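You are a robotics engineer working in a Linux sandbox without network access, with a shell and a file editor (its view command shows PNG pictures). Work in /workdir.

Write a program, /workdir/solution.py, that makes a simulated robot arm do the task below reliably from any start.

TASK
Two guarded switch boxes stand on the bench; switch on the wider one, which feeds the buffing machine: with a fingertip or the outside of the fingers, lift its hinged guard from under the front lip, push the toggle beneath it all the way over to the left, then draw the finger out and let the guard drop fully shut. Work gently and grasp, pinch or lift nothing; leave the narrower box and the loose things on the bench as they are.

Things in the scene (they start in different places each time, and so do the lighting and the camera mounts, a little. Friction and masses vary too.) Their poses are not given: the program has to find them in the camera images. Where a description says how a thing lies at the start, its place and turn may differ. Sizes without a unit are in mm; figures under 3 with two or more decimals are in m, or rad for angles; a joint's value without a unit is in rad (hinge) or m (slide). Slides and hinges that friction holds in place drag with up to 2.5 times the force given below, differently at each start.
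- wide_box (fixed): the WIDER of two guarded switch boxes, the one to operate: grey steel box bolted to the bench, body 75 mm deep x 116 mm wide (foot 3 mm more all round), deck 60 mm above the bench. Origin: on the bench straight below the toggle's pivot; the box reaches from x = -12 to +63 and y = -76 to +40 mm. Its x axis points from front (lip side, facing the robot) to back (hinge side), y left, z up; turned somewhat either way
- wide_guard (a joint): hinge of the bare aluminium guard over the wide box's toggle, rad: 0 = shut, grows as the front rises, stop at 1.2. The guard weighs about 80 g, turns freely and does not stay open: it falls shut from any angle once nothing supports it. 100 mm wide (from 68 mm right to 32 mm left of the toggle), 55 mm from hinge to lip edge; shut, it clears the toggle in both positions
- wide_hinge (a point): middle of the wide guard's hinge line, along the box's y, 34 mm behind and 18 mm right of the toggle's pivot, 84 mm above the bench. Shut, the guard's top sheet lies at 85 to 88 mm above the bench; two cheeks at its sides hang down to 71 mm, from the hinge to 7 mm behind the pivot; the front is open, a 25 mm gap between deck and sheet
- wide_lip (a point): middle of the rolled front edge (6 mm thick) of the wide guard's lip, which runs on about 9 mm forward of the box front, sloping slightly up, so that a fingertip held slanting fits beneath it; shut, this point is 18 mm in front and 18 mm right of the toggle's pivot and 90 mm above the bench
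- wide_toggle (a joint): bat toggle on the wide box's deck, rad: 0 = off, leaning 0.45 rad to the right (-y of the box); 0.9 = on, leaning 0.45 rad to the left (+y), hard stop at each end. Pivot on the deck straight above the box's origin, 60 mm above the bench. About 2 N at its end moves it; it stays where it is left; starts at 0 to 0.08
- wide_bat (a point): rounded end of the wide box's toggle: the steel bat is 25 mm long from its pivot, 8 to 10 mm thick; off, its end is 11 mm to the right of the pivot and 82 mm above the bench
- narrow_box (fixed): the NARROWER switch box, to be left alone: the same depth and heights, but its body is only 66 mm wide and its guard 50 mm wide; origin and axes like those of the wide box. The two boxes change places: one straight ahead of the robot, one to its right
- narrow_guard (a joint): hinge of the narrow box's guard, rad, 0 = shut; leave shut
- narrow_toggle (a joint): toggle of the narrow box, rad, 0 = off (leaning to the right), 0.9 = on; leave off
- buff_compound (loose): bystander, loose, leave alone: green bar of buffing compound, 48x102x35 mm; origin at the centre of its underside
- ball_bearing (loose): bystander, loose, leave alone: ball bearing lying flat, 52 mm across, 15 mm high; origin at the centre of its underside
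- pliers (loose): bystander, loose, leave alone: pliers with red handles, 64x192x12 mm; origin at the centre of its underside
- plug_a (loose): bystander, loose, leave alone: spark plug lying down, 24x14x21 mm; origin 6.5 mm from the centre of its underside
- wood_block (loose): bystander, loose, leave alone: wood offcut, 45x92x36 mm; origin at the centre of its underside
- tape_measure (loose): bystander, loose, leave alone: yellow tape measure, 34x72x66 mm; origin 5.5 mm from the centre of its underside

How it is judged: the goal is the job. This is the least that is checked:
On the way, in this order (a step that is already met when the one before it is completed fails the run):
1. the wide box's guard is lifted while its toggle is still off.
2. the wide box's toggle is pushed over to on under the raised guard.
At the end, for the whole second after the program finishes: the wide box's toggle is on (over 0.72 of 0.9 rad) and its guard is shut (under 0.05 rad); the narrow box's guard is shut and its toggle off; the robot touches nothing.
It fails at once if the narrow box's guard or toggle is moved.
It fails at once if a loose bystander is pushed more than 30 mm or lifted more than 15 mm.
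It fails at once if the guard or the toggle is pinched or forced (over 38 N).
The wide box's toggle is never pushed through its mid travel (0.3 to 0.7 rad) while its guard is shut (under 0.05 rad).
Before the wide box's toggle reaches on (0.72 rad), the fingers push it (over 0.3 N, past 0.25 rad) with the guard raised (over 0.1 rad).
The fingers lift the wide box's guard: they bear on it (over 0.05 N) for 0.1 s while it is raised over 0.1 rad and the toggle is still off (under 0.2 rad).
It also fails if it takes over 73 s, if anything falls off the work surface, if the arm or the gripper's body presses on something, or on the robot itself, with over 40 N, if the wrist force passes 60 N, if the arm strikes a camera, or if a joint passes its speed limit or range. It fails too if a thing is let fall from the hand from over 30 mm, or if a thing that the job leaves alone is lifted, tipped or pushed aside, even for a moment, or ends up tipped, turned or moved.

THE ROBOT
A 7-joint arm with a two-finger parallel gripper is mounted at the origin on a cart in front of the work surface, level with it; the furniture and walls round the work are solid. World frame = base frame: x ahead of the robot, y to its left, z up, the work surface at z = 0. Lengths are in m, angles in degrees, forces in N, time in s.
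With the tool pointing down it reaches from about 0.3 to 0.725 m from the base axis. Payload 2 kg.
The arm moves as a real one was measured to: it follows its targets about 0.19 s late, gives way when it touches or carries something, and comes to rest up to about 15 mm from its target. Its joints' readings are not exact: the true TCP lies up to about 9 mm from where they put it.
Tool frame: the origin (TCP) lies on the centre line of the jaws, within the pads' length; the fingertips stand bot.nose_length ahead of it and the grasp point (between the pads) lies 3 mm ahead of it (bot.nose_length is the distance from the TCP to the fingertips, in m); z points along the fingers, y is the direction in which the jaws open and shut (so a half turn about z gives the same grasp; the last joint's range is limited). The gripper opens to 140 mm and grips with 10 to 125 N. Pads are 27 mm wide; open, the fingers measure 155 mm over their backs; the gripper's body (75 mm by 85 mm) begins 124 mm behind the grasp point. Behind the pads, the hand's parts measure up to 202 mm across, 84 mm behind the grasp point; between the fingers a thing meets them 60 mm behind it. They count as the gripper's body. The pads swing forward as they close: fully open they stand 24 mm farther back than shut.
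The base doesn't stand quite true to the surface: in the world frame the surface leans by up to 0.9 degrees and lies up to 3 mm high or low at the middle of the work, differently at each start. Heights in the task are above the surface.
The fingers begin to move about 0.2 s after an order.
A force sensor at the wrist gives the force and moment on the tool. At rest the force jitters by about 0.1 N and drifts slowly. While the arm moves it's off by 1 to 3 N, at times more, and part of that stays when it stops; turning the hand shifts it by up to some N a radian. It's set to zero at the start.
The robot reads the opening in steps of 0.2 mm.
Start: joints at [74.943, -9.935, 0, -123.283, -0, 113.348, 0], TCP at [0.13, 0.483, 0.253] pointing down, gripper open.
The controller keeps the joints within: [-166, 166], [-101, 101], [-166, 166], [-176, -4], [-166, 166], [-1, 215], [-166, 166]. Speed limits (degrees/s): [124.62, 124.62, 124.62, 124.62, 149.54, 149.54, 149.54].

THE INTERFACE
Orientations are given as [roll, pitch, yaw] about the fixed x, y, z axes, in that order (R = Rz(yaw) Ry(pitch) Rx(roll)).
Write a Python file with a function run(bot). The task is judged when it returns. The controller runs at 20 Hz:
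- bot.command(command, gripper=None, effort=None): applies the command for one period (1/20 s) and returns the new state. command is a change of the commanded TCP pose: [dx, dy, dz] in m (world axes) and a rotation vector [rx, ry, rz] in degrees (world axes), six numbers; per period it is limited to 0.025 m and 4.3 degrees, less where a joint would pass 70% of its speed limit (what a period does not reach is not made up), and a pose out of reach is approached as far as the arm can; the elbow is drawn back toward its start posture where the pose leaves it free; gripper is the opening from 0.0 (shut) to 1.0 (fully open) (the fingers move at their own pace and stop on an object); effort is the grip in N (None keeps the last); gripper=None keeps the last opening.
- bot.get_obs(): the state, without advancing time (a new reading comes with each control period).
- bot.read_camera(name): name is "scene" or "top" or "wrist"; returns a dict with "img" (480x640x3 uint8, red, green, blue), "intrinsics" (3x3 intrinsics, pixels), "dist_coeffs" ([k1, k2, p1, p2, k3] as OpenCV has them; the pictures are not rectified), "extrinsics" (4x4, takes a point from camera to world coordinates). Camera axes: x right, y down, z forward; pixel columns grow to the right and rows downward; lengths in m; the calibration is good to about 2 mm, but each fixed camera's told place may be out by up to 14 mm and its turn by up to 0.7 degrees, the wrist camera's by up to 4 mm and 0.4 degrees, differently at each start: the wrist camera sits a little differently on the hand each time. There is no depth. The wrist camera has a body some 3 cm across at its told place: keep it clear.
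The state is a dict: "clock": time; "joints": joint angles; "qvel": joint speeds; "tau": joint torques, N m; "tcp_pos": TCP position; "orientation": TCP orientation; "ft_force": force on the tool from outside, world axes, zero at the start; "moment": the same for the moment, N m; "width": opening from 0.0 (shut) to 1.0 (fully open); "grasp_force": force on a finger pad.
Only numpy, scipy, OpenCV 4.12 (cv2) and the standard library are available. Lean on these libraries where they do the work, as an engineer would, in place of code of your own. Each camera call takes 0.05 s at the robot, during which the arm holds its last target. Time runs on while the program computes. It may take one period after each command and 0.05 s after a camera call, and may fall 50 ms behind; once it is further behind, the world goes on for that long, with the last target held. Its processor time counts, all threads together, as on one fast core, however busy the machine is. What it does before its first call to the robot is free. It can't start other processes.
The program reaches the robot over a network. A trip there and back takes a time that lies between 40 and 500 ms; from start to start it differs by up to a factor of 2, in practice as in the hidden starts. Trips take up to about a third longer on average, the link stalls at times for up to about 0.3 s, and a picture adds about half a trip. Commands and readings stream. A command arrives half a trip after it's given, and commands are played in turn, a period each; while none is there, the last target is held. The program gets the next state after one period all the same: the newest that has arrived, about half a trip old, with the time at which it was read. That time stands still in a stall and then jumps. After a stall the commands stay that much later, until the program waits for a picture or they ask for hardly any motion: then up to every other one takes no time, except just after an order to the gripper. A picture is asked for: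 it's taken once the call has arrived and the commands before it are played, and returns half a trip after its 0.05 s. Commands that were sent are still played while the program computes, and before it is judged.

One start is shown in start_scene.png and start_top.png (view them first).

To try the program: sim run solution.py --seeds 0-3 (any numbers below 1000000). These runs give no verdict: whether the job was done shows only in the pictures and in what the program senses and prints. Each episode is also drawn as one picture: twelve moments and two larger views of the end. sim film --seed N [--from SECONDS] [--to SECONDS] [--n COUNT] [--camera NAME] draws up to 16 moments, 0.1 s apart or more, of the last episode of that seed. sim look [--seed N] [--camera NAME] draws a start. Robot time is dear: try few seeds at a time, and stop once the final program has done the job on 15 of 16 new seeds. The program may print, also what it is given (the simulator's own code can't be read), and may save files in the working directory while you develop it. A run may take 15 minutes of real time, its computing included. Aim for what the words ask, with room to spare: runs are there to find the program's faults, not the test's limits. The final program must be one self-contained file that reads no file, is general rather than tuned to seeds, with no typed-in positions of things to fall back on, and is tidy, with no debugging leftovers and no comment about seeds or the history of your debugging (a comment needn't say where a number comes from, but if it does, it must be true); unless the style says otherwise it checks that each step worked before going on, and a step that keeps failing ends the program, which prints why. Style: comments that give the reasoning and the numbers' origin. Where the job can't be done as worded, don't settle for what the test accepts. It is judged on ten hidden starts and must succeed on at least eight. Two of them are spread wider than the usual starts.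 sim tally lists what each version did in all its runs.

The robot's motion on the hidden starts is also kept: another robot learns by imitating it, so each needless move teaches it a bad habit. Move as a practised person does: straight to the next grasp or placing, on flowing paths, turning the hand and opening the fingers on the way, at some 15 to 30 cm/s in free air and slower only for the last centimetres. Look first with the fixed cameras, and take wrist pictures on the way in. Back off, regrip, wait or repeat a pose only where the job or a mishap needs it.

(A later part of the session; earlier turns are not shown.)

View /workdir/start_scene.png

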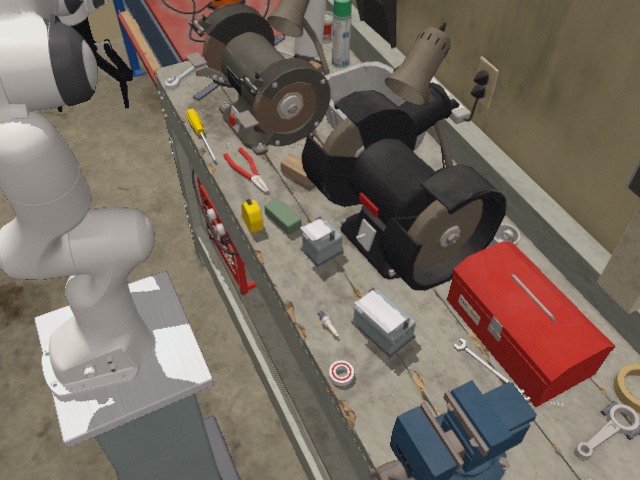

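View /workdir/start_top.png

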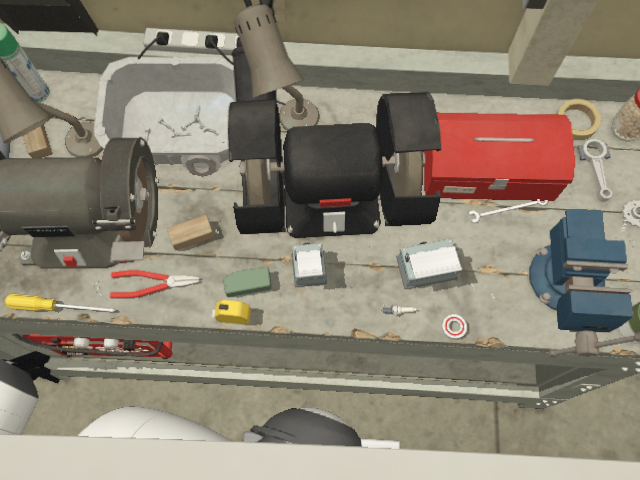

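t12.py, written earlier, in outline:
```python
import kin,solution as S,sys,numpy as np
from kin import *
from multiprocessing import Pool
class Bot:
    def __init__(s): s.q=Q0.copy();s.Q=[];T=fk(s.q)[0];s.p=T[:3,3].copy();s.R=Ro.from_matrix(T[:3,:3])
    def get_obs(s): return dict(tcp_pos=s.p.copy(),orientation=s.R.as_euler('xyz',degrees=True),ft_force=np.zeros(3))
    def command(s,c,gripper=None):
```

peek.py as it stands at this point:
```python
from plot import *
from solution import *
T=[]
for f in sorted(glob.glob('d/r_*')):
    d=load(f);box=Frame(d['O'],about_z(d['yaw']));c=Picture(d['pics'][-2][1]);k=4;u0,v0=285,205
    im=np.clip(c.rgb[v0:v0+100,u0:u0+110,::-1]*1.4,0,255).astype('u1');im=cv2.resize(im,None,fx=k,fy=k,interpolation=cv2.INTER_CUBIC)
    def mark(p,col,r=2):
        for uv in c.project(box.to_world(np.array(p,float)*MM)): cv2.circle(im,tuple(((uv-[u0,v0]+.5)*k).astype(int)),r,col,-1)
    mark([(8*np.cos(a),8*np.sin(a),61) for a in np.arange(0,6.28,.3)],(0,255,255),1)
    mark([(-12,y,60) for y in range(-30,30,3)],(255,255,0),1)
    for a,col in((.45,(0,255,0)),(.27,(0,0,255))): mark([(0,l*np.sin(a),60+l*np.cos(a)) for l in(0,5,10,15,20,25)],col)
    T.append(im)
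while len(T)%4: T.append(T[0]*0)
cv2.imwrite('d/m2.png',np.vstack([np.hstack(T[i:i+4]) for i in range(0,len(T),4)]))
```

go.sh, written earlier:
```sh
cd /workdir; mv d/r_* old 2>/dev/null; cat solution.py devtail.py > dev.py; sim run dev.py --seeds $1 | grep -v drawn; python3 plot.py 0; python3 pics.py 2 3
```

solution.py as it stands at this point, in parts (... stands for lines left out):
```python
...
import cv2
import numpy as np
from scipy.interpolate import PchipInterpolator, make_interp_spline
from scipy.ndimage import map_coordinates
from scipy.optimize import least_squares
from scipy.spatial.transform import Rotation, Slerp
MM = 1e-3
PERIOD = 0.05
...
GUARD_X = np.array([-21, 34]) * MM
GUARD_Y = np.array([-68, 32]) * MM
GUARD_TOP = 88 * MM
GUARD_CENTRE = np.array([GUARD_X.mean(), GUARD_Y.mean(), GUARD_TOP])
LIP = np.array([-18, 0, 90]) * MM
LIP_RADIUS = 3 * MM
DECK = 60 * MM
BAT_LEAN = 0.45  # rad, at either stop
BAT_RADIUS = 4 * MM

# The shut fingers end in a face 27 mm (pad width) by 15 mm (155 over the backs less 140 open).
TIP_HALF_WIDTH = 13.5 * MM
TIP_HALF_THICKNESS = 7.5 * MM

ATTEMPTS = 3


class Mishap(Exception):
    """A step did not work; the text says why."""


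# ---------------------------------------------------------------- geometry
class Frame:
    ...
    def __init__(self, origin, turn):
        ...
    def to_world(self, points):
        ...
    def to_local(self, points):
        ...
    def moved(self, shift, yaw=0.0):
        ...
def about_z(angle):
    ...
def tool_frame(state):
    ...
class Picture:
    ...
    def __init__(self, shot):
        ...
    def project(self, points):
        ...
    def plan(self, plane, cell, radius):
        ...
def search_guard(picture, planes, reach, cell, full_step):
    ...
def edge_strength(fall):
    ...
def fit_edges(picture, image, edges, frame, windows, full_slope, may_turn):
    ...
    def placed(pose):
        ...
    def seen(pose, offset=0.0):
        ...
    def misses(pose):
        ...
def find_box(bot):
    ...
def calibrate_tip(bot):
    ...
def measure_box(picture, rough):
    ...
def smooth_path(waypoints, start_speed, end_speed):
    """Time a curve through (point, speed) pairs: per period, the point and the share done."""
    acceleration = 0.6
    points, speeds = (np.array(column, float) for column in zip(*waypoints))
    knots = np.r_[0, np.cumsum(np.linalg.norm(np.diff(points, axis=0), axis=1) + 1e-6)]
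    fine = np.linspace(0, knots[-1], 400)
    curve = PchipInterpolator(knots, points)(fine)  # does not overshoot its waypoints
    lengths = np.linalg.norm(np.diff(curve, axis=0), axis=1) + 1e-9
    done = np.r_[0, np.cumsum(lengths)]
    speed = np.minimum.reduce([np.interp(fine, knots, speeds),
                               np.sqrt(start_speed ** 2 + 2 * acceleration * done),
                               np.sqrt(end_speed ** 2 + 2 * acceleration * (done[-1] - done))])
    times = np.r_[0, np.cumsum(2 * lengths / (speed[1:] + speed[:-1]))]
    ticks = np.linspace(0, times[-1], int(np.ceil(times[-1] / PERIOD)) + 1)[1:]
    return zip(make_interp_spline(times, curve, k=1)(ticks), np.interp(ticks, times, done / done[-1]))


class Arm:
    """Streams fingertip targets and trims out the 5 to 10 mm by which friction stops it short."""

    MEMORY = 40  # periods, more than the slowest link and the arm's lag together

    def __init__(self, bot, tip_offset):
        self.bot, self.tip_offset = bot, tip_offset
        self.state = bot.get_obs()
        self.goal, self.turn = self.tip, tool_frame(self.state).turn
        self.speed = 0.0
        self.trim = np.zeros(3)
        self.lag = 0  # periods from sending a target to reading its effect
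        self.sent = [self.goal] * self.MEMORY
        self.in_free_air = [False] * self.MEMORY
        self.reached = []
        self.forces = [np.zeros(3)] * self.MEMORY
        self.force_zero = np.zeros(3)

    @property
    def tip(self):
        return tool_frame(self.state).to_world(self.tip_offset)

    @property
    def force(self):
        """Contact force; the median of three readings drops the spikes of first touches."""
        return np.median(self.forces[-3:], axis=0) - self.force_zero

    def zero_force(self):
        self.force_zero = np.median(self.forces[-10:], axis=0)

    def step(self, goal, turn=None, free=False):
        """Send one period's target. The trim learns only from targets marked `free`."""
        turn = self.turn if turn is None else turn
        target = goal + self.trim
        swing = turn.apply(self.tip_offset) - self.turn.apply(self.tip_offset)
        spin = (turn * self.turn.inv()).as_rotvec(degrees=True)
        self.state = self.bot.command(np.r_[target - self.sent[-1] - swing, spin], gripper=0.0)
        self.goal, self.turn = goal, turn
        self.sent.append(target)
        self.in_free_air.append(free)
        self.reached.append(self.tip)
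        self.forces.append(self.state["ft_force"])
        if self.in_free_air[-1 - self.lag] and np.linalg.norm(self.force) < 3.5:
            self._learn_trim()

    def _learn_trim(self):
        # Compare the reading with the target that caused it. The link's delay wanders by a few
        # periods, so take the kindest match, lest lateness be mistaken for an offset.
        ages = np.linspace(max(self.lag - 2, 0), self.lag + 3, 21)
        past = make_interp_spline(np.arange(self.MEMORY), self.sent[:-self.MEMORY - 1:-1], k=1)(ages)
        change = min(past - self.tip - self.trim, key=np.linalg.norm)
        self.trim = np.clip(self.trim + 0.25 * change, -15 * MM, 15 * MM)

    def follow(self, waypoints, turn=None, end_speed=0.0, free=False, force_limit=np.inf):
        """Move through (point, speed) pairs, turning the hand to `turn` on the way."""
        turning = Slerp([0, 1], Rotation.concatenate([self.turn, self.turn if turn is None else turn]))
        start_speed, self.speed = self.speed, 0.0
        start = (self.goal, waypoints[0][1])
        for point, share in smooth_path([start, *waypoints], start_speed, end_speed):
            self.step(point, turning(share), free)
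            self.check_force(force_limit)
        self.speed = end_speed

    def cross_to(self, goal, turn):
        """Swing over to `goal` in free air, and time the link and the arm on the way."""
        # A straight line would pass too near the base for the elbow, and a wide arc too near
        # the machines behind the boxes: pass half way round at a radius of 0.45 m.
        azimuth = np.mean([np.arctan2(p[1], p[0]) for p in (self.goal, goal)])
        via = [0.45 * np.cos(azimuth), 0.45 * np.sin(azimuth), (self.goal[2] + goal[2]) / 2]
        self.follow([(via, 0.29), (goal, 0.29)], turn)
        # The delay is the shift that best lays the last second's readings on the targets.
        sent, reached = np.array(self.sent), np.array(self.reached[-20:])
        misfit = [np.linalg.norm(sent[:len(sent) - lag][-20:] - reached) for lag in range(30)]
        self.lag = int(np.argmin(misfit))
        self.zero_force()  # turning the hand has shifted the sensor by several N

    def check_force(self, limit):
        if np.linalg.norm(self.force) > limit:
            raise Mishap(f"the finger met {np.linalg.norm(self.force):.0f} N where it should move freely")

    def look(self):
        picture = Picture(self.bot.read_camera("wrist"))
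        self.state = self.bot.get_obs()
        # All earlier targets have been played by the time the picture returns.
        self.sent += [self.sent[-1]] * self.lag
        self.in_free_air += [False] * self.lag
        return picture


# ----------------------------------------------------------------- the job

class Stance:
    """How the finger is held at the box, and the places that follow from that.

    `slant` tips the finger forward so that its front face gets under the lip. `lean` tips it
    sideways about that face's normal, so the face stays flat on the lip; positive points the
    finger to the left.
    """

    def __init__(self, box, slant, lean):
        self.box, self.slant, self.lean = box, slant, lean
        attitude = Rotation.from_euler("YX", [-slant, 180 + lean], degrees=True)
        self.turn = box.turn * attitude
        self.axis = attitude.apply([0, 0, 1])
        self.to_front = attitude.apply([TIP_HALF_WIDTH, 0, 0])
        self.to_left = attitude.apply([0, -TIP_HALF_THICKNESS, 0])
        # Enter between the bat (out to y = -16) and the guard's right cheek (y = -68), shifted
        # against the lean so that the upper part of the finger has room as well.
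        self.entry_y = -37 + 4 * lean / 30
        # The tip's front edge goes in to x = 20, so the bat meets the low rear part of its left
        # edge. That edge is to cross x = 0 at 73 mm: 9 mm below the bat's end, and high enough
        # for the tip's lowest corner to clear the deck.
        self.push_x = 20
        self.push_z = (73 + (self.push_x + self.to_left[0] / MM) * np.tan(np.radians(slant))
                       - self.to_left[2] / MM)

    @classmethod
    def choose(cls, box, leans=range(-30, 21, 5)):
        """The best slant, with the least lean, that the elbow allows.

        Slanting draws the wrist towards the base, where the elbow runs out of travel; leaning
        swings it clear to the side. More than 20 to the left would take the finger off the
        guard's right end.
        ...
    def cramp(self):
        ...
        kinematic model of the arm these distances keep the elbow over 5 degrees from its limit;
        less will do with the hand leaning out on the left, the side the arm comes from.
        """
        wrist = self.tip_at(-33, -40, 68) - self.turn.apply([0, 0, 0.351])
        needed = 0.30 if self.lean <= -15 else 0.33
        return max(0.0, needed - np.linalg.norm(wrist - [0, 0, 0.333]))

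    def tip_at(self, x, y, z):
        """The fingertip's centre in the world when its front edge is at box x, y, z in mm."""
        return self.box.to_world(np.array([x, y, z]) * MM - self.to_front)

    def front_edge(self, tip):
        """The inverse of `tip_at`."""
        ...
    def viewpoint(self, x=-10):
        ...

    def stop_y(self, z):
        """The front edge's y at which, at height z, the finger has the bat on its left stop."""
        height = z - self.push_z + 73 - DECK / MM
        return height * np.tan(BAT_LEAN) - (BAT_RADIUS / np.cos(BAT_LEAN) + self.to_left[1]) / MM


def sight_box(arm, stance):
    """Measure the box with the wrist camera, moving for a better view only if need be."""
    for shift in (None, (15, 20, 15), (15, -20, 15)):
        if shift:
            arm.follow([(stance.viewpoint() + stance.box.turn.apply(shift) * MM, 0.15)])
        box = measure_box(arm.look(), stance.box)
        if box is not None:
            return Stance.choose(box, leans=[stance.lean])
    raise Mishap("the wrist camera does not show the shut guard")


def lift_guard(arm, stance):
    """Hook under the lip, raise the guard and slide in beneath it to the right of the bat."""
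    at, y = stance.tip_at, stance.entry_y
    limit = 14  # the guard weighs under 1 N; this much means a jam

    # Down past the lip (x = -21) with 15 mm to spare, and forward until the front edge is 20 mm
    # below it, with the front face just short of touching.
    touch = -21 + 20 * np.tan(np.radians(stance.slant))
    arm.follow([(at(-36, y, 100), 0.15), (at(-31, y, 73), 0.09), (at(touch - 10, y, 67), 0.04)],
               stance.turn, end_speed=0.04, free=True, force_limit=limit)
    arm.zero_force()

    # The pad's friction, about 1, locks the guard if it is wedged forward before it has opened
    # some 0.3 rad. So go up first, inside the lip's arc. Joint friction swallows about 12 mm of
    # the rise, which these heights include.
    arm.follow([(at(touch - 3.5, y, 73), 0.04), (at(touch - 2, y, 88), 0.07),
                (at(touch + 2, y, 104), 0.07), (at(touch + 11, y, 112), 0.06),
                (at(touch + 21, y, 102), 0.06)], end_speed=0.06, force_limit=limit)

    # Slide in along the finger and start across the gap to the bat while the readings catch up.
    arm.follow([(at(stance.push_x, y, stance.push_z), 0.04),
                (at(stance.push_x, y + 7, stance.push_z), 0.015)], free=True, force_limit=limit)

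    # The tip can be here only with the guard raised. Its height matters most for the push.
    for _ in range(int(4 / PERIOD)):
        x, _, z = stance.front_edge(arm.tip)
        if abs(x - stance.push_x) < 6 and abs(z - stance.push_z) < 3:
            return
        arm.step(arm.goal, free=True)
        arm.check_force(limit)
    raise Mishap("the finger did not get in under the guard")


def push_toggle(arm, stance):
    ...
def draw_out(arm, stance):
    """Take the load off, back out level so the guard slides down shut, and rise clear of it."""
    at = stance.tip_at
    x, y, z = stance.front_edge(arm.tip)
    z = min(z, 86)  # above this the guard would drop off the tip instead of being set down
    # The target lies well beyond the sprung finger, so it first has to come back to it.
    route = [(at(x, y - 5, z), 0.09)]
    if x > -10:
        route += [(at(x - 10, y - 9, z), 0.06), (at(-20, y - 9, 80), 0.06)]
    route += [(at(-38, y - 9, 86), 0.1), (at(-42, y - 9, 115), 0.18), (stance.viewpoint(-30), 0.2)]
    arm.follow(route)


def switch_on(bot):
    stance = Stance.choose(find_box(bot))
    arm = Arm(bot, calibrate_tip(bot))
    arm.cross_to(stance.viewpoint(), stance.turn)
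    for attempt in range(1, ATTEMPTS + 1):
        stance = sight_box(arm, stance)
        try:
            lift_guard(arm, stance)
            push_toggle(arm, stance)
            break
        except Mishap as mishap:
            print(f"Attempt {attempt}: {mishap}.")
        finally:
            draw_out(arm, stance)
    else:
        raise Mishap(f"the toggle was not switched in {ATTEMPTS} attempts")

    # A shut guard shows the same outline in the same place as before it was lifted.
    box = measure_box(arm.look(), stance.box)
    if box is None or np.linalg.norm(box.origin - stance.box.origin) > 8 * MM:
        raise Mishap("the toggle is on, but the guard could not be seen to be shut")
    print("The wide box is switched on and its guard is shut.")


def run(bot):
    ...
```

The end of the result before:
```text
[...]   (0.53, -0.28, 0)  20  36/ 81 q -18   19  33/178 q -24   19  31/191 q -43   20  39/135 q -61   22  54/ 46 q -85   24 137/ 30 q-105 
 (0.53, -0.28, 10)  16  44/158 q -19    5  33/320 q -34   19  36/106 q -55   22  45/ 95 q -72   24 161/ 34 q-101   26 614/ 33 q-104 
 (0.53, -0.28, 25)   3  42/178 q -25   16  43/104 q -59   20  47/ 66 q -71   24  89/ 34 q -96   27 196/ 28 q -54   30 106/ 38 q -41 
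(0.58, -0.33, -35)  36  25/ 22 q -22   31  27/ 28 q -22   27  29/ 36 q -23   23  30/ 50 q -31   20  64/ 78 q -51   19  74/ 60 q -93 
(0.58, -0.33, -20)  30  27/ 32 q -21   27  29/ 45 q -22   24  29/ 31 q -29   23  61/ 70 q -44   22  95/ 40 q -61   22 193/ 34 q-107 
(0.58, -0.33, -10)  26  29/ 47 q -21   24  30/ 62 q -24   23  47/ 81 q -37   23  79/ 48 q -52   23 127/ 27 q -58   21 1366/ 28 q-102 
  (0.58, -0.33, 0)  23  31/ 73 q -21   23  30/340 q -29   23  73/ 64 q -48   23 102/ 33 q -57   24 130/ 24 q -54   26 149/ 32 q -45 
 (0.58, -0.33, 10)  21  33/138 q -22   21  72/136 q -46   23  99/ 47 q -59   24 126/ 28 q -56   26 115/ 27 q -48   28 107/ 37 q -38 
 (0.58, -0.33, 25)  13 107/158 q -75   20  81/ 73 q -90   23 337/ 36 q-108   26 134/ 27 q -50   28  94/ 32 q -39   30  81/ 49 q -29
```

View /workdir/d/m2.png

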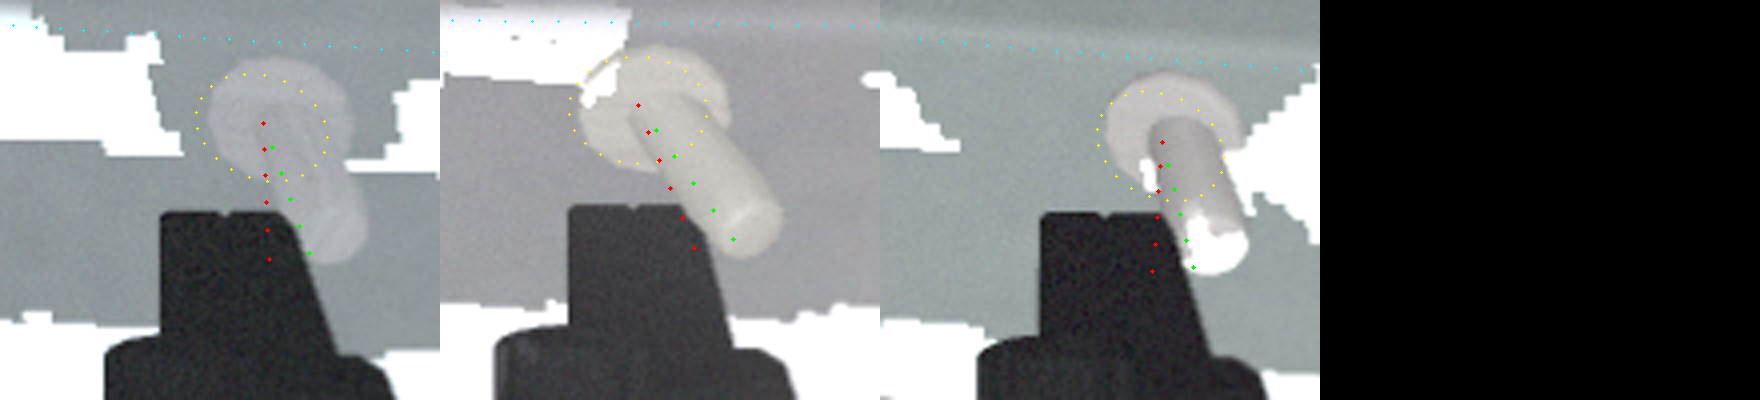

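```bash
cd /workdir; python3 - <<'E'
s=open('solution.py').read()
def rep(a,b):
    global s
    assert s.count(a)==1,a
    s=s.replace(a,b)
def between(a,b,new):
    global s
    i=s.index(a);j=s.index(b,i);s=s[:i]+new+s[j:]
rep('''ATTEMPTS = 3
''','''# The arm as modified Denavit-Hartenberg rows (a, d, alpha): a Franka arm's published table,
# with 0.329 m from the last joint to the TCP, which reproduces the given start pose.
LINKS = [(0, 0.333, 0), (0, 0, -90), (0, 0.316, 90), (0.0825, 0, 90),
         (-0.0825, 0.384, -90), (0, 0, 90), (0.088, 0.329, 90)]
JOINT_RANGE = np.array([[-166, -101, -166, -176, -166, -1, -166],
                        [166, 101, 166, -4, 166, 215, 166]])
# How fast, per s, the controller draws each joint back to its start (fitted to logged moves).
POSTURE_PULL = np.array([0, 0.5, 0.5, 0.5, 0.5, 0.5, 0])

CRUISE = 0.29  # m/s in free air
ATTEMPTS = 3
''')
rep('''class Arm:
''','''def halfway(start, goal):
    """The via point of the swing to the box.

    A straight line would pass too near the base for the elbow, and a wide arc too near the
    machines behind the boxes, so pass half way round at a radius of 0.45 m.
    """
    azimuth = np.mean([np.arctan2(p[1], p[0]) for p in (start, goal)])
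    return np.array([0.45 * np.cos(azimuth), 0.45 * np.sin(azimuth), (start[2] + goal[2]) / 2])


def kinematics(joints):
    """TCP poses (n, 4, 4) and Jacobians (n, 6, 7) for n postures in rad."""
    pose, frames = np.eye(4), []
    for (a, d, alpha), angles in zip(LINKS, joints.T):
        link = np.tile(np.eye(4), (len(angles), 1, 1))
        twists = np.full(len(angles), np.radians(alpha))
        link[:, :3, :3] = Rotation.from_euler("XZ", np.c_[twists, angles]).as_matrix()
        link[:, :3, 3] = [a, 0, 0] + d * link[:, :3, 2]
        pose = pose @ link
        frames.append(pose)
    axes, origins = np.array(frames)[..., :3, 2], np.array(frames)[..., :3, 3]
    jacobian = np.concatenate([np.cross(axes, pose[:, :3, 3] - origins), axes], axis=-1)
    return pose, jacobian.transpose(1, 2, 0)


class Arm:
''')
between('''        # A straight line would pass too near the base for the elbow, and a wide arc too near
        # the''','''        # The delay is''','''        self.follow([(halfway(self.goal, goal), CRUISE), (goal, CRUISE)], turn)
''')
rep('''        self.speed = 0.0
        self.trim''','''        self.start_posture = np.radians(self.state["joints"])
        self.speed = 0.0
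        self.trim''')
rep('''    def check_force(self''','''    def rehearse(self, times, routes, turns, turn_time):
        """Play n fingertip routes (n, len(times), 3) on a model of the controller.

        The hand turns to each of `turns` within `turn_time`. Returns, per route, the least
        distance of any joint from its limit and the highest joint speed.
        """
        dt = 0.2
        joints = np.tile(np.radians(self.state["joints"]), (len(routes), 1))
        spins = (turns * self.turn.inv()).as_rotvec()
        tips = PchipInterpolator(times, routes, axis=1)
        postures = []
        for time in np.arange(0, times[-1], dt):
            turn = Rotation.from_rotvec(spins * min(time / turn_time, 1)) * self.turn
            for pull in (POSTURE_PULL * dt, 0):
                pose, jacobian = kinematics(joints)
                error = np.c_[tips(time) - turn.apply(self.tip_offset) - pose[:, :3, 3],
                              (turn * Rotation.from_matrix(pose[:, :3, :3]).inv()).as_rotvec()]
                drift = (pull * (self.start_posture - joints))[..., None]
                change = drift + np.linalg.pinv(jacobian) @ (error[..., None] - jacobian @ drift)
                joints = joints + change[..., 0]
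            postures.append(np.degrees(joints))
        margin = np.minimum(postures - JOINT_RANGE[0], JOINT_RANGE[1] - postures)
        return margin.min(axis=(0, 2)), np.abs(np.diff(postures, axis=0)).max(axis=(0, 2)) / dt

    def check_force(self''')
between('''    @classmethod
    def choose''','''    def tip_at''','')
rep('''        # The tip's front edge goes in to x = 20''','''        # The tip's front edge goes in to x = 16''')
rep('self.push_x = 20','self.push_x = 16')
rep('''def sight_box(''','''def choose_stance(arm, box, leans, from_afar):
    """Rehearse the job in each stance and take the one that is easiest on the arm.

    Slanting the finger draws the wrist towards the base, where the elbow runs out of travel, and
    farther out it leads near singular postures. Leaning to one side or the other avoids both.
    """
    options = [Stance(box, slant, lean) for slant in (30, 26, 22, 18) for lean in leans]
    # The corners of the job's path (front edge, mm) and about how long it takes to each.
    corners = [(-38, -37, 58), (2, -37, 112), (16, -37, 85), (16, 0, 85), (-48, -10, 86)]
    seconds = [0, 1.3, 1.2, 1.2, 2.2, 1.4]
    routes = [[arm.goal] + [s.tip_at(*corner) for corner in corners] for s in options]
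    if from_afar:
        for route, stance in zip(routes, options):
            view = stance.viewpoint()
            route[1:1] = halfway(arm.goal, view), view, view
        seconds[1:1] = [*np.linalg.norm(np.diff(routes[0][:3], axis=0), axis=1) / CRUISE, 0.2]
    times = np.cumsum(seconds)
    turns = Rotation.concatenate([s.turn for s in options])
    margin, speed = arm.rehearse(times, np.array(routes), turns, times[2 if from_afar else 1])
    # Keep 8 degrees from the limits and the joints slow; then prefer much slant and little lean.
    cost = np.maximum(8 - margin, 0) / 2 + speed / 30
    cost += [(30 - s.slant) / 6 + abs(s.lean) / 60 for s in options]
    return options[cost.argmin()]


def sight_box(''')
rep('''return Stance.choose(box, leans=[stance.lean])''','''leans = [lean for lean in LEANS if abs(lean - stance.lean) <= 5]
            return choose_stance(arm, box, leans, from_afar=False)''')
rep('''ATTEMPTS = 3
''','''# Sideways leans of the finger. Over 20 to the left it would slip off the guard's right end.
LEANS = range(-30, 21, 5)
ATTEMPTS = 3
''')
rep('''    stance = Stance.choose(find_box(bot))
    arm = Arm(bot, calibrate_tip(bot))
''','''    box = find_box(bot)
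    arm = Arm(bot, calibrate_tip(bot))
    stance = choose_stance(arm, box, LEANS, from_afar=True)
''')
between('''    # Down past the lip''','''    # Slide in along''','''    # Down past the lip (x = -21) with 2 cm to spare, and on to below the deck's height, so that
    # the joints have taken up their slack and the finger is already rising when it meets the lip.
    arm.follow([(at(-42, y, 100), 0.16), (at(-38, y, 68), 0.11), (at(-30, y, 57), 0.06)],
               stance.turn, end_speed=0.06, free=True, force_limit=limit)
    arm.zero_force()

    # The pad's friction, a little over 1, locks the guard if it is wedged forward before it has
    # opened some 0.4 rad. So lift in one steep stroke just inside the lip's arc. The stroke
    # crosses z = 76 where the front face touches the lip, measured 2 mm sooner than drawn.
    touch = -23 + 13 * np.tan(np.radians(stance.slant))
    arm.follow([(at(touch - 7, y, 61), 0.05), (at(touch - 1, y, 76), 0.04),
                (at(touch + 6, y, 95), 0.06), (at(touch + 16, y, 114), 0.07),
                (at(8, y, 106), 0.06)], end_speed=0.06, force_limit=limit)

''')
rep('''    route += [(at(-38, y - 9, 86), 0.1), (at(-42, y - 9, 115), 0.18), (stance.viewpoint(-30), 0.2)]''',
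'''    # The finger trails its target by up to 12 mm here, so go well clear of the lip before rising.
    route += [(at(-44, y - 9, 84), 0.1), (at(-50, y - 9, 110), 0.17), (stance.viewpoint(-42), 0.2)]''')
open('solution.py','w').write(s)
E
cat > t13.py <<'E'
from t12 import *
import time
Bot.get_obs=lambda s:dict(tcp_pos=s.p.copy(),orientation=s.R.as_euler('xyz',degrees=True),ft_force=np.zeros(3),joints=s.q)
def sim(p):
    x,y,w=p;b=Bot();arm=S.Arm(b,np.array([0,0,.022]));box=S.Frame([x,y,0],S.about_z(w));rng=np.random.default_rng(int(abs(x*1000+y*100+w)))
    t=time.process_time();st=S.choose_stance(arm,box.moved(np.r_[rng.normal(0,.012,2),0],rng.normal(0,2)),S.LEANS,True);t=time.process_time()-t
    arm.cross_to(st.viewpoint(),st.turn);n=len(b.Q);s0=st.slant,st.lean;t2=time.process_time()
    st=S.choose_stance(arm,box,[l for l in S.LEANS if abs(l-st.lean)<=5],False);t2=time.process_time()-t2
    S.lift_guard(arm,st);arm.follow([(st.tip_at(16,5,82),.03)]);S.draw_out(arm,st)
    Q=np.array(b.Q);V=np.abs(np.diff(Q,axis=0))*20
    return '%d,%3d>%d,%3d m%2.0f %3.0f/%3.0f'%(*s0,st.slant,st.lean,np.minimum(Q-LO,HI-Q).min(),V[:n].max(),V[n:].max()),t,t2
ps=((.42,0),(.45,0),(.44,.12),(.46,-.1),(.5,0),(.44,-.2),(.5,-.2),(.46,-.28),(.53,-.28),(.56,-.22),(.58,-.33));ws=(-35,-20,-10,0,10,25)
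r=Pool(4).map(sim,[(*p,w) for p in ps for w in ws]);print(r[0])
for i,p in enumerate(ps): print('%14s'%str(p),*[v[0]+' |' for v in r[i*6:i*6+6]])
E
OMP_NUM_THREADS=1 python3 t13.py
```

```text
('30,-15>30,-15 m 9  46/ 28', 0.272613261, 0.12181003599999995)
     (0.42, 0) 30,-15>30,-15 m 9  46/ 28 | 30,-30>30,-25 m 9  45/ 28 | 26,-30>30,-30 m 6  41/ 39 | 18,-30>18,-30 m 8  33/ 30 | 30, 20>18, 20 m 8  34/ 33 | 30, 15>30, 15 m 6  36/ 35 |
     (0.45, 0) 30, -5>30,-10 m 8  43/ 32 | 30,-15>30,-20 m 6  35/ 41 | 30,-30>30,-25 m 7  40/ 34 | 22,-30>30,-30 m 6  35/ 54 | 26, 20>26, 20 m 7  30/ 41 | 30, 10>30, 10 m 6  35/ 40 |
  (0.44, 0.12) 30, -5>30,  0 m10  55/ 34 | 30,-10>30,-10 m10  49/ 31 | 30,-15>30,-20 m12  53/ 31 | 30,-20>30,-20 m 7  48/ 36 | 30,-30>30,-30 m 8  50/ 38 | 26, 20>30, 20 m 5  36/ 48 |
  (0.46, -0.1) 30,-10>30,-15 m 9  34/ 34 | 30,-20>30,-20 m 6  35/ 48 | 26, 20>26, 20 m 4  35/ 48 | 26, 20>30, 20 m 8  36/ 45 | 30, 15>30, 10 m 7  33/ 45 | 30,  0>30,  0 m 7  35/ 48 |
      (0.5, 0) 30,  0>30,  0 m 8  40/ 54 | 30,-10>30,-10 m10  36/ 45 | 30,-15>30,-15 m 9  37/ 52 | 30,-20>30,-25 m10  37/ 56 | 30, 15>30, 15 m 7  34/ 60 | 30,  5>30,  5 m 9  33/ 55 |
  (0.44, -0.2) 30,-15>30,-15 m 7  36/ 47 | 30, 20>30, 20 m 4  37/ 57 | 30, 15>30, 15 m 8  37/ 52 | 30, 10>30, 10 m10  37/ 47 | 30,  0>30,  0 m 8  33/ 53 | 30,  0>30,  0 m14  36/ 43 |
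   (0.5, -0.2) 30,-10>30,-10 m15  34/ 52 | 30, 15>30, 10 m 7  33/ 80 | 30, 10>30,  5 m 9  36/ 78 | 30,  5>30,  0 m10  32/ 76 | 30,  0>30,  0 m15  35/ 66 | 30,  0>30, -5 m19  44/ 61 |
 (0.46, -0.28) 30, 15>30, 15 m 6  38/ 79 | 30, 10>30,  5 m 8  37/ 77 | 30,  5>30,  0 m10  35/ 77 | 30,  5>30,  0 m15  38/ 66 | 30,  0>30, -5 m12  35/ 64 | 30, -5>30,-10 m17  45/ 58 |
 (0.53, -0.28) 30,-25>30,-20 m29  26/ 34 | 30, 15>30, 10 m17  45/ 78 | 30, 10>30,  5 m18  43/ 72 | 30,  5>30,  0 m20  46/ 76 | 30,  0>30, -5 m21  52/ 67 | 30,-10>30,-15 m20  53/ 71 |
 (0.56, -0.22) 30,-10>30,-10 m25  31/ 43 | 30, 15>30, 10 m16  38/ 96 | 30, 10>30, 10 m19  41/ 80 | 30, 10>30,  5 m20  43/ 76 | 30,  0>30, -5 m21  48/ 92 | 30,  0>30, -5 m22  52/ 55 |
 (0.58, -0.33) 30,  0>30,  0 m22  32/ 61 | 30,-30>30,-25 m27  29/ 42 | 30,-30>30,-25 m27  29/ 65 | 30,-15>30,-20 m20  30/434 | 30,-25>26,-25 m20  32/440 | 30,-20>30,-15 m19  85/ 48 |
```

```bash
cd /workdir; cat > ed.py <<'E'
s=open('solution.py').read()
def rep(a,b):
    global s
    assert s.count(a)==1,a
    s=s.replace(a,b)
def between(a,b,new):
    global s
    i=s.index(a);j=s.index(b,i);s=s[:i]+new+s[j:]
def save(): open('solution.py','w').write(s)
E
python3 - <<'E'
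from ed import *
between('''        The hand turns to each of `turns`''','''    def check_force''','''        The hand turns to each of `turns` within `turn_time`. Returns, per route, the least
        distance of any joint from its limit and the Jacobian's least singular value.
        """
        dt = 0.2
        joints = np.tile(np.radians(self.state["joints"]), (len(routes), 1))
        spins = (turns * self.turn.inv()).as_rotvec()
        tips = PchipInterpolator(times, routes, axis=1)
        postures, jacobians = [], []
        for time in np.arange(0, times[-1], dt):
            turn = Rotation.from_rotvec(spins * min(time / turn_time, 1)) * self.turn
            pose, jacobian = kinematics(joints)
            error = np.c_[tips(time) - turn.apply(self.tip_offset) - pose[:, :3, 3],
                          (turn * Rotation.from_matrix(pose[:, :3, :3]).inv()).as_rotvec()]
            drift = (POSTURE_PULL * dt * (self.start_posture - joints))[..., None]
            change = drift + np.linalg.pinv(jacobian) @ (error[..., None] - jacobian @ drift)
            joints = joints + change[..., 0]
            postures.append(np.degrees(joints))
            jacobians.append(jacobian)
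        margin = np.minimum(postures - JOINT_RANGE[0], JOINT_RANGE[1] - postures).min(axis=(0, 2))
        return margin, np.linalg.svd(jacobians, compute_uv=False).min(axis=(0, 2))

''')
rep('margin, speed = arm.rehearse','margin, dexterity = arm.rehearse')
between('    # Keep 8 degrees','    cost += ','''    # Keep 8 degrees from the limits and the joints slow (their speed grows as 1 / dexterity);
    # then prefer much slant and little lean.
    cost = np.maximum(8 - margin, 0) / 2 + 0.1 / dexterity
    global DEX;DEX=dexterity[(cost+[(30 - s.slant) / 6 + abs(s.lean) / 60 for s in options]).argmin()]
''')
save()
E
sed -i "s|V\[n:\].max()),t,t2|V[n:].max())+' %.0f'%(S.DEX*1000),t,t2|" t13.py
OMP_NUM_THREADS=1 python3 t13.py
```

```text
('30,-25>30,-20 m14  48/ 31 164', 0.202302016, 0.072155945)
     (0.42, 0) 30,-25>30,-20 m14  48/ 31 164 | 30,-30>30,-30 m12  45/ 31 157 | 26,-30>30,-30 m 6  41/ 39 124 | 18,-30>18,-30 m 8  33/ 30 126 | 30, 20>18, 20 m 8  34/ 33 89 | 30, 15>30, 15 m 6  36/ 35 78 |
     (0.45, 0) 30,-20>30,-20 m19  48/ 29 178 | 30,-30>30,-30 m17  40/ 28 174 | 30,-30>30,-30 m10  40/ 33 138 | 22,-30>30,-30 m 6  35/ 54 110 | 26, 20>26, 20 m 7  30/ 41 74 | 30, 10>30, 15 m11  35/ 43 74 |
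  (0.44, 0.12) 30,-15>30,-10 m20  57/ 26 173 | 30,-20>30,-20 m20  54/ 24 176 | 30,-25>30,-25 m18  56/ 29 169 | 30,-30>30,-30 m15  54/ 27 158 | 30,-30>30,-30 m 8  50/ 38 122 | 30,-30>22,-30 m 5  48/ 42 95 |
  (0.46, -0.1) 30,-25>30,-25 m19  39/ 28 174 | 30,-30>30,-30 m12  34/ 33 144 | 22,-30>30,-30 m 8  31/ 60 114 | 26, 20>30, 20 m 8  36/ 45 65 | 30, 15>30, 10 m 7  33/ 45 64 | 30, 20>30, 20 m24  51/ 56 63 |
      (0.5, 0) 30,-20>30,-15 m22  41/ 27 175 | 30,-30>30,-25 m22  41/ 29 177 | 30,-30>30,-30 m19  39/ 28 164 | 30,-30>30,-30 m13  40/ 39 131 | 30,-30>30,-30 m 8  40/ 54 108 | 30, 10>30, 10 m14  35/ 51 57 |
  (0.44, -0.2) 30,-30>30,-30 m16  33/ 28 162 | 30, 20>26, 20 m 8  37/ 45 65 | 30, 15>30, 15 m 8  37/ 52 60 | 30, 10>30, 10 m10  37/ 47 58 | 30, 15>30, 20 m21  46/ 56 75 | 30, 15>30, 10 m23  54/ 44 76 |
   (0.5, -0.2) 30,-30>30,-25 m24  30/ 27 170 | 30,-30>30,-30 m19  31/ 36 142 | 30,-30>30,-30 m14  34/ 51 115 | 30, 20>30, 20 m18  44/ 50 80 | 30, 15>30, 10 m21  50/ 51 72 | 30,  0>30,  0 m21  44/ 57 63 |
 (0.46, -0.28) 30,-30>30,-30 m21  28/ 30 161 | 30,-30>30,-30 m14  35/ 50 117 | 30, 20>30, 20 m18  50/ 46 89 | 30, 15>30, 15 m18  50/ 48 84 | 30, 15>30, 10 m18  50/ 42 83 | 30,  0>30,  0 m20  52/ 42 82 |
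 (0.53, -0.28) 30,-25>30,-25 m30  26/ 28 163 | 30,-30>30,-30 m26  28/ 38 136 | 30,-30>30,-30 m22  32/ 57 108 | 30, 10>30,  5 m20  55/ 55 62 | 30,  0>30,  0 m21  52/ 55 52 | 30, -5>30,  0 m21  62/ 37 72 |
 (0.56, -0.22) 30,-25>30,-25 m34  26/ 24 188 | 30,-30>30,-30 m30  30/ 31 159 | 30,-30>30,-30 m25  31/ 44 126 | 30,-30>30,-30 m22  36/ 67 99 | 30,  5>30,  0 m22  56/ 65 47 | 30,  0>30,  0 m22  52/ 65 51 |
 (0.58, -0.33) 30,-25>30,-25 m32  26/ 26 162 | 30,-30>30,-30 m27  29/ 35 134 | 30,-30>30,-30 m27  29/ 52 100 | 30,-30>30,-30 m24  32/ 82 74 | 30, 20>30, 15 m26 169/ 30 139 | 30, 10>30,  5 m27 124/ 24 141 |
```

```bash
cd /workdir; python3 - <<'E'
from ed import *
rep("""        distance of any joint from its limit and the Jacobian's least singular value.""","""        distance of any joint from its limit, the highest joint speed, and the Jacobian's least
        singular value.""")
rep("""        return margin, np.linalg.svd(""","""        speed = np.abs(np.diff(postures, axis=0)).max(axis=(0, 2)) / dt
        return margin, speed, np.linalg.svd(""")
rep('margin, dexterity = arm.rehearse','margin, speed, dexterity = arm.rehearse')
between('    # Keep 8 degrees','    cost += ','''    # Keep 9 degrees from the limits, the joints slow and singular postures at a distance;
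    # then prefer much slant and little lean.
    cost = np.maximum(9 - margin, 0) / 2 + speed / 50 + 0.08 / dexterity
''')
save()
E
sed -i "s|+' %.0f'%(S.DEX\*1000)||" t13.py
OMP_NUM_THREADS=1 python3 t13.py; sed -i 's/pics.py 2 3/xz.py; python3 peek.py/' go.sh; sh go.sh 0-3
```

View /workdir/d/xz.png

View /workdir/d/m.png

View /workdir/d/m2.png

```text
('30,-20>30,-25 m17  47/ 29', 0.209747038, 0.09163976300000004)
     (0.42, 0) 30,-20>30,-25 m17  47/ 29 | 26,-30>30,-25 m 9  43/ 31 | 22,-30>26,-30 m 8  37/ 34 | 18,-30>18,-30 m 8  33/ 30 | 30, 20>18, 20 m 8  34/ 33 | 30, 15>30, 20 m11  36/ 41 |
     (0.45, 0) 30,-15>30,-20 m17  47/ 27 | 30,-30>30,-30 m17  40/ 28 | 30,-30>30,-30 m10  40/ 33 | 18,-30>26,-30 m 8  33/ 47 | 22, 20>26, 20 m 7  28/ 40 | 30, 10>30, 15 m11  35/ 43 |
  (0.44, 0.12) 30,-15>30,-10 m20  57/ 26 | 30,-20>30,-20 m20  54/ 24 | 30,-20>30,-25 m17  55/ 28 | 30,-30>30,-30 m15  54/ 27 | 30,-30>30,-30 m 8  50/ 38 | 26,-30>18,-30 m 7  43/ 36 |
  (0.46, -0.1) 30,-25>30,-30 m22  39/ 27 | 30,-30>30,-25 m10  34/ 36 | 22,-30>30,-30 m 8  31/ 60 | 26, 20>30, 20 m 8  36/ 45 | 30, 15>30, 10 m 7  33/ 45 | 30,  0>30,  0 m 7  35/ 48 |
      (0.5, 0) 30,-20>30,-15 m22  41/ 27 | 30,-30>30,-30 m25  41/ 24 | 30,-30>30,-30 m19  39/ 28 | 30,-30>30,-30 m13  40/ 39 | 30,-30>30,-30 m 8  40/ 54 | 30,  5>30,  5 m 9  33/ 55 |
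  (0.44, -0.2) 30,-30>30,-30 m16  33/ 28 | 30, 20>26, 20 m 8  37/ 45 | 30, 15>30, 15 m 8  37/ 52 | 30, 10>30, 10 m10  37/ 47 | 30, 15>30, 20 m21  46/ 56 | 30, 15>30, 10 m23  54/ 44 |
   (0.5, -0.2) 30,-30>30,-30 m26  30/ 24 | 30,-30>30,-30 m19  31/ 36 | 30,-30>30,-30 m14  34/ 51 | 30, 20>30, 15 m18  44/ 53 | 30, 10>30, 10 m20  42/ 57 | 30,  0>30,  0 m21  44/ 57 |
 (0.46, -0.28) 30,-30>30,-30 m21  28/ 30 | 30,-30>30,-30 m14  35/ 50 | 30, 15>30, 15 m16  43/ 53 | 30, 10>30, 10 m16  42/ 52 | 30, 10>30,  5 m16  42/ 48 | 30,  0>30,  0 m20  52/ 42 |
 (0.53, -0.28) 30,-30>30,-30 m33  26/ 24 | 30,-30>30,-30 m26  28/ 38 | 30,-30>30,-30 m22  32/ 57 | 30, 10>30,  5 m20  55/ 55 | 30,  0>30, -5 m21  52/ 67 | 30,-10>30, -5 m20  53/ 51 |
 (0.56, -0.22) 30,-25>30,-25 m34  26/ 24 | 30,-30>30,-30 m30  30/ 31 | 30,-30>30,-30 m25  31/ 44 | 30,-30>30,-30 m22  36/ 67 | 30,  5>30,  0 m22  56/ 65 | 30,  0>30, -5 m22  52/ 55 |
 (0.58, -0.33) 30,-30>30,-30 m34  25/ 24 | 30,-30>30,-30 m27  29/ 35 | 30,-30>30,-30 m27  29/ 52 | 30,-30>30,-30 m24  32/ 82 | 26,-25>30,-25 m15  30/123 | 30,-20>30,-15 m19  85/ 48 |
seed 0: ran (15.78 s, 0.47 s of it while the program computed)
  peaks (forces smoothed over 0.04 s; joint_speed as a share of its limit): {'wrist_N': 13.03, 'joint_speed': 0.3}
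  printed:
    box [0.47  0.066 0.013] -2 30 -30 lag 11 cal [ 1.3 -0.9 20. ]
    lift_guard 4.0; push_toggle 8.6; Toggle on its stop: 8.0 N, +1.3 mm from the expected place.
    draw_out 10.7; The wide box is switched on and its guard is shut.
seed 1: ran (27.45 s, 0.47 s of it while the program computed)
  peaks (forces smoothed over 0.04 s; joint_speed as a share of its limit): {'wrist_N': 19.6, 'joint_speed': 0.58}
  printed:
    box [ 0.532 -0.279  0.001] 10 30 0 lag 11 cal [ 0.7  2.8 20.4]
    lift_guard 5.4; push_toggle 9.5; Attempt 1: the finger passed over the toggle.
    draw_out 13.2; lift_guard 16.8; push_toggle 20.6; Toggle on its stop: 7.5 N, -0.4 mm from the expected place.
    draw_out 22.3; The wide box is switched on and its guard is shut.
seed 2: ran (15.31 s, 0.51 s of it while the program computed)
  peaks (forces smoothed over 0.04 s; joint_speed as a share of its limit): {'wrist_N': 13.41, 'joint_speed': 0.26}
  printed:
    box [ 0.473 -0.013  0.007] -3 30 -30 lag 10 cal [ 2.1 -0.6 21.4]
    lift_guard 4.1; push_toggle 8.2; Toggle on its stop: 9.2 N, +0.0 mm from the expected place.
    draw_out 10.3; The wide box is switched on and its guard is shut.
seed 3: ran (16.51 s, 0.42 s of it while the program computed)
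  peaks (forces smoothed over 0.04 s; joint_speed as a share of its limit): {'wrist_N': 14.2, 'joint_speed': 0.51}
  printed:
    box [ 0.463 -0.201 -0.006] 15 30 10 lag 10 cal [-0.9  0.1 19.2]
    lift_guard 4.8; push_toggle 8.9; Toggle on its stop: 12.6 N, +0.8 mm from the expected place.
    draw_out 11.6; The wide box is switched on and its guard is shut.
4 run
```

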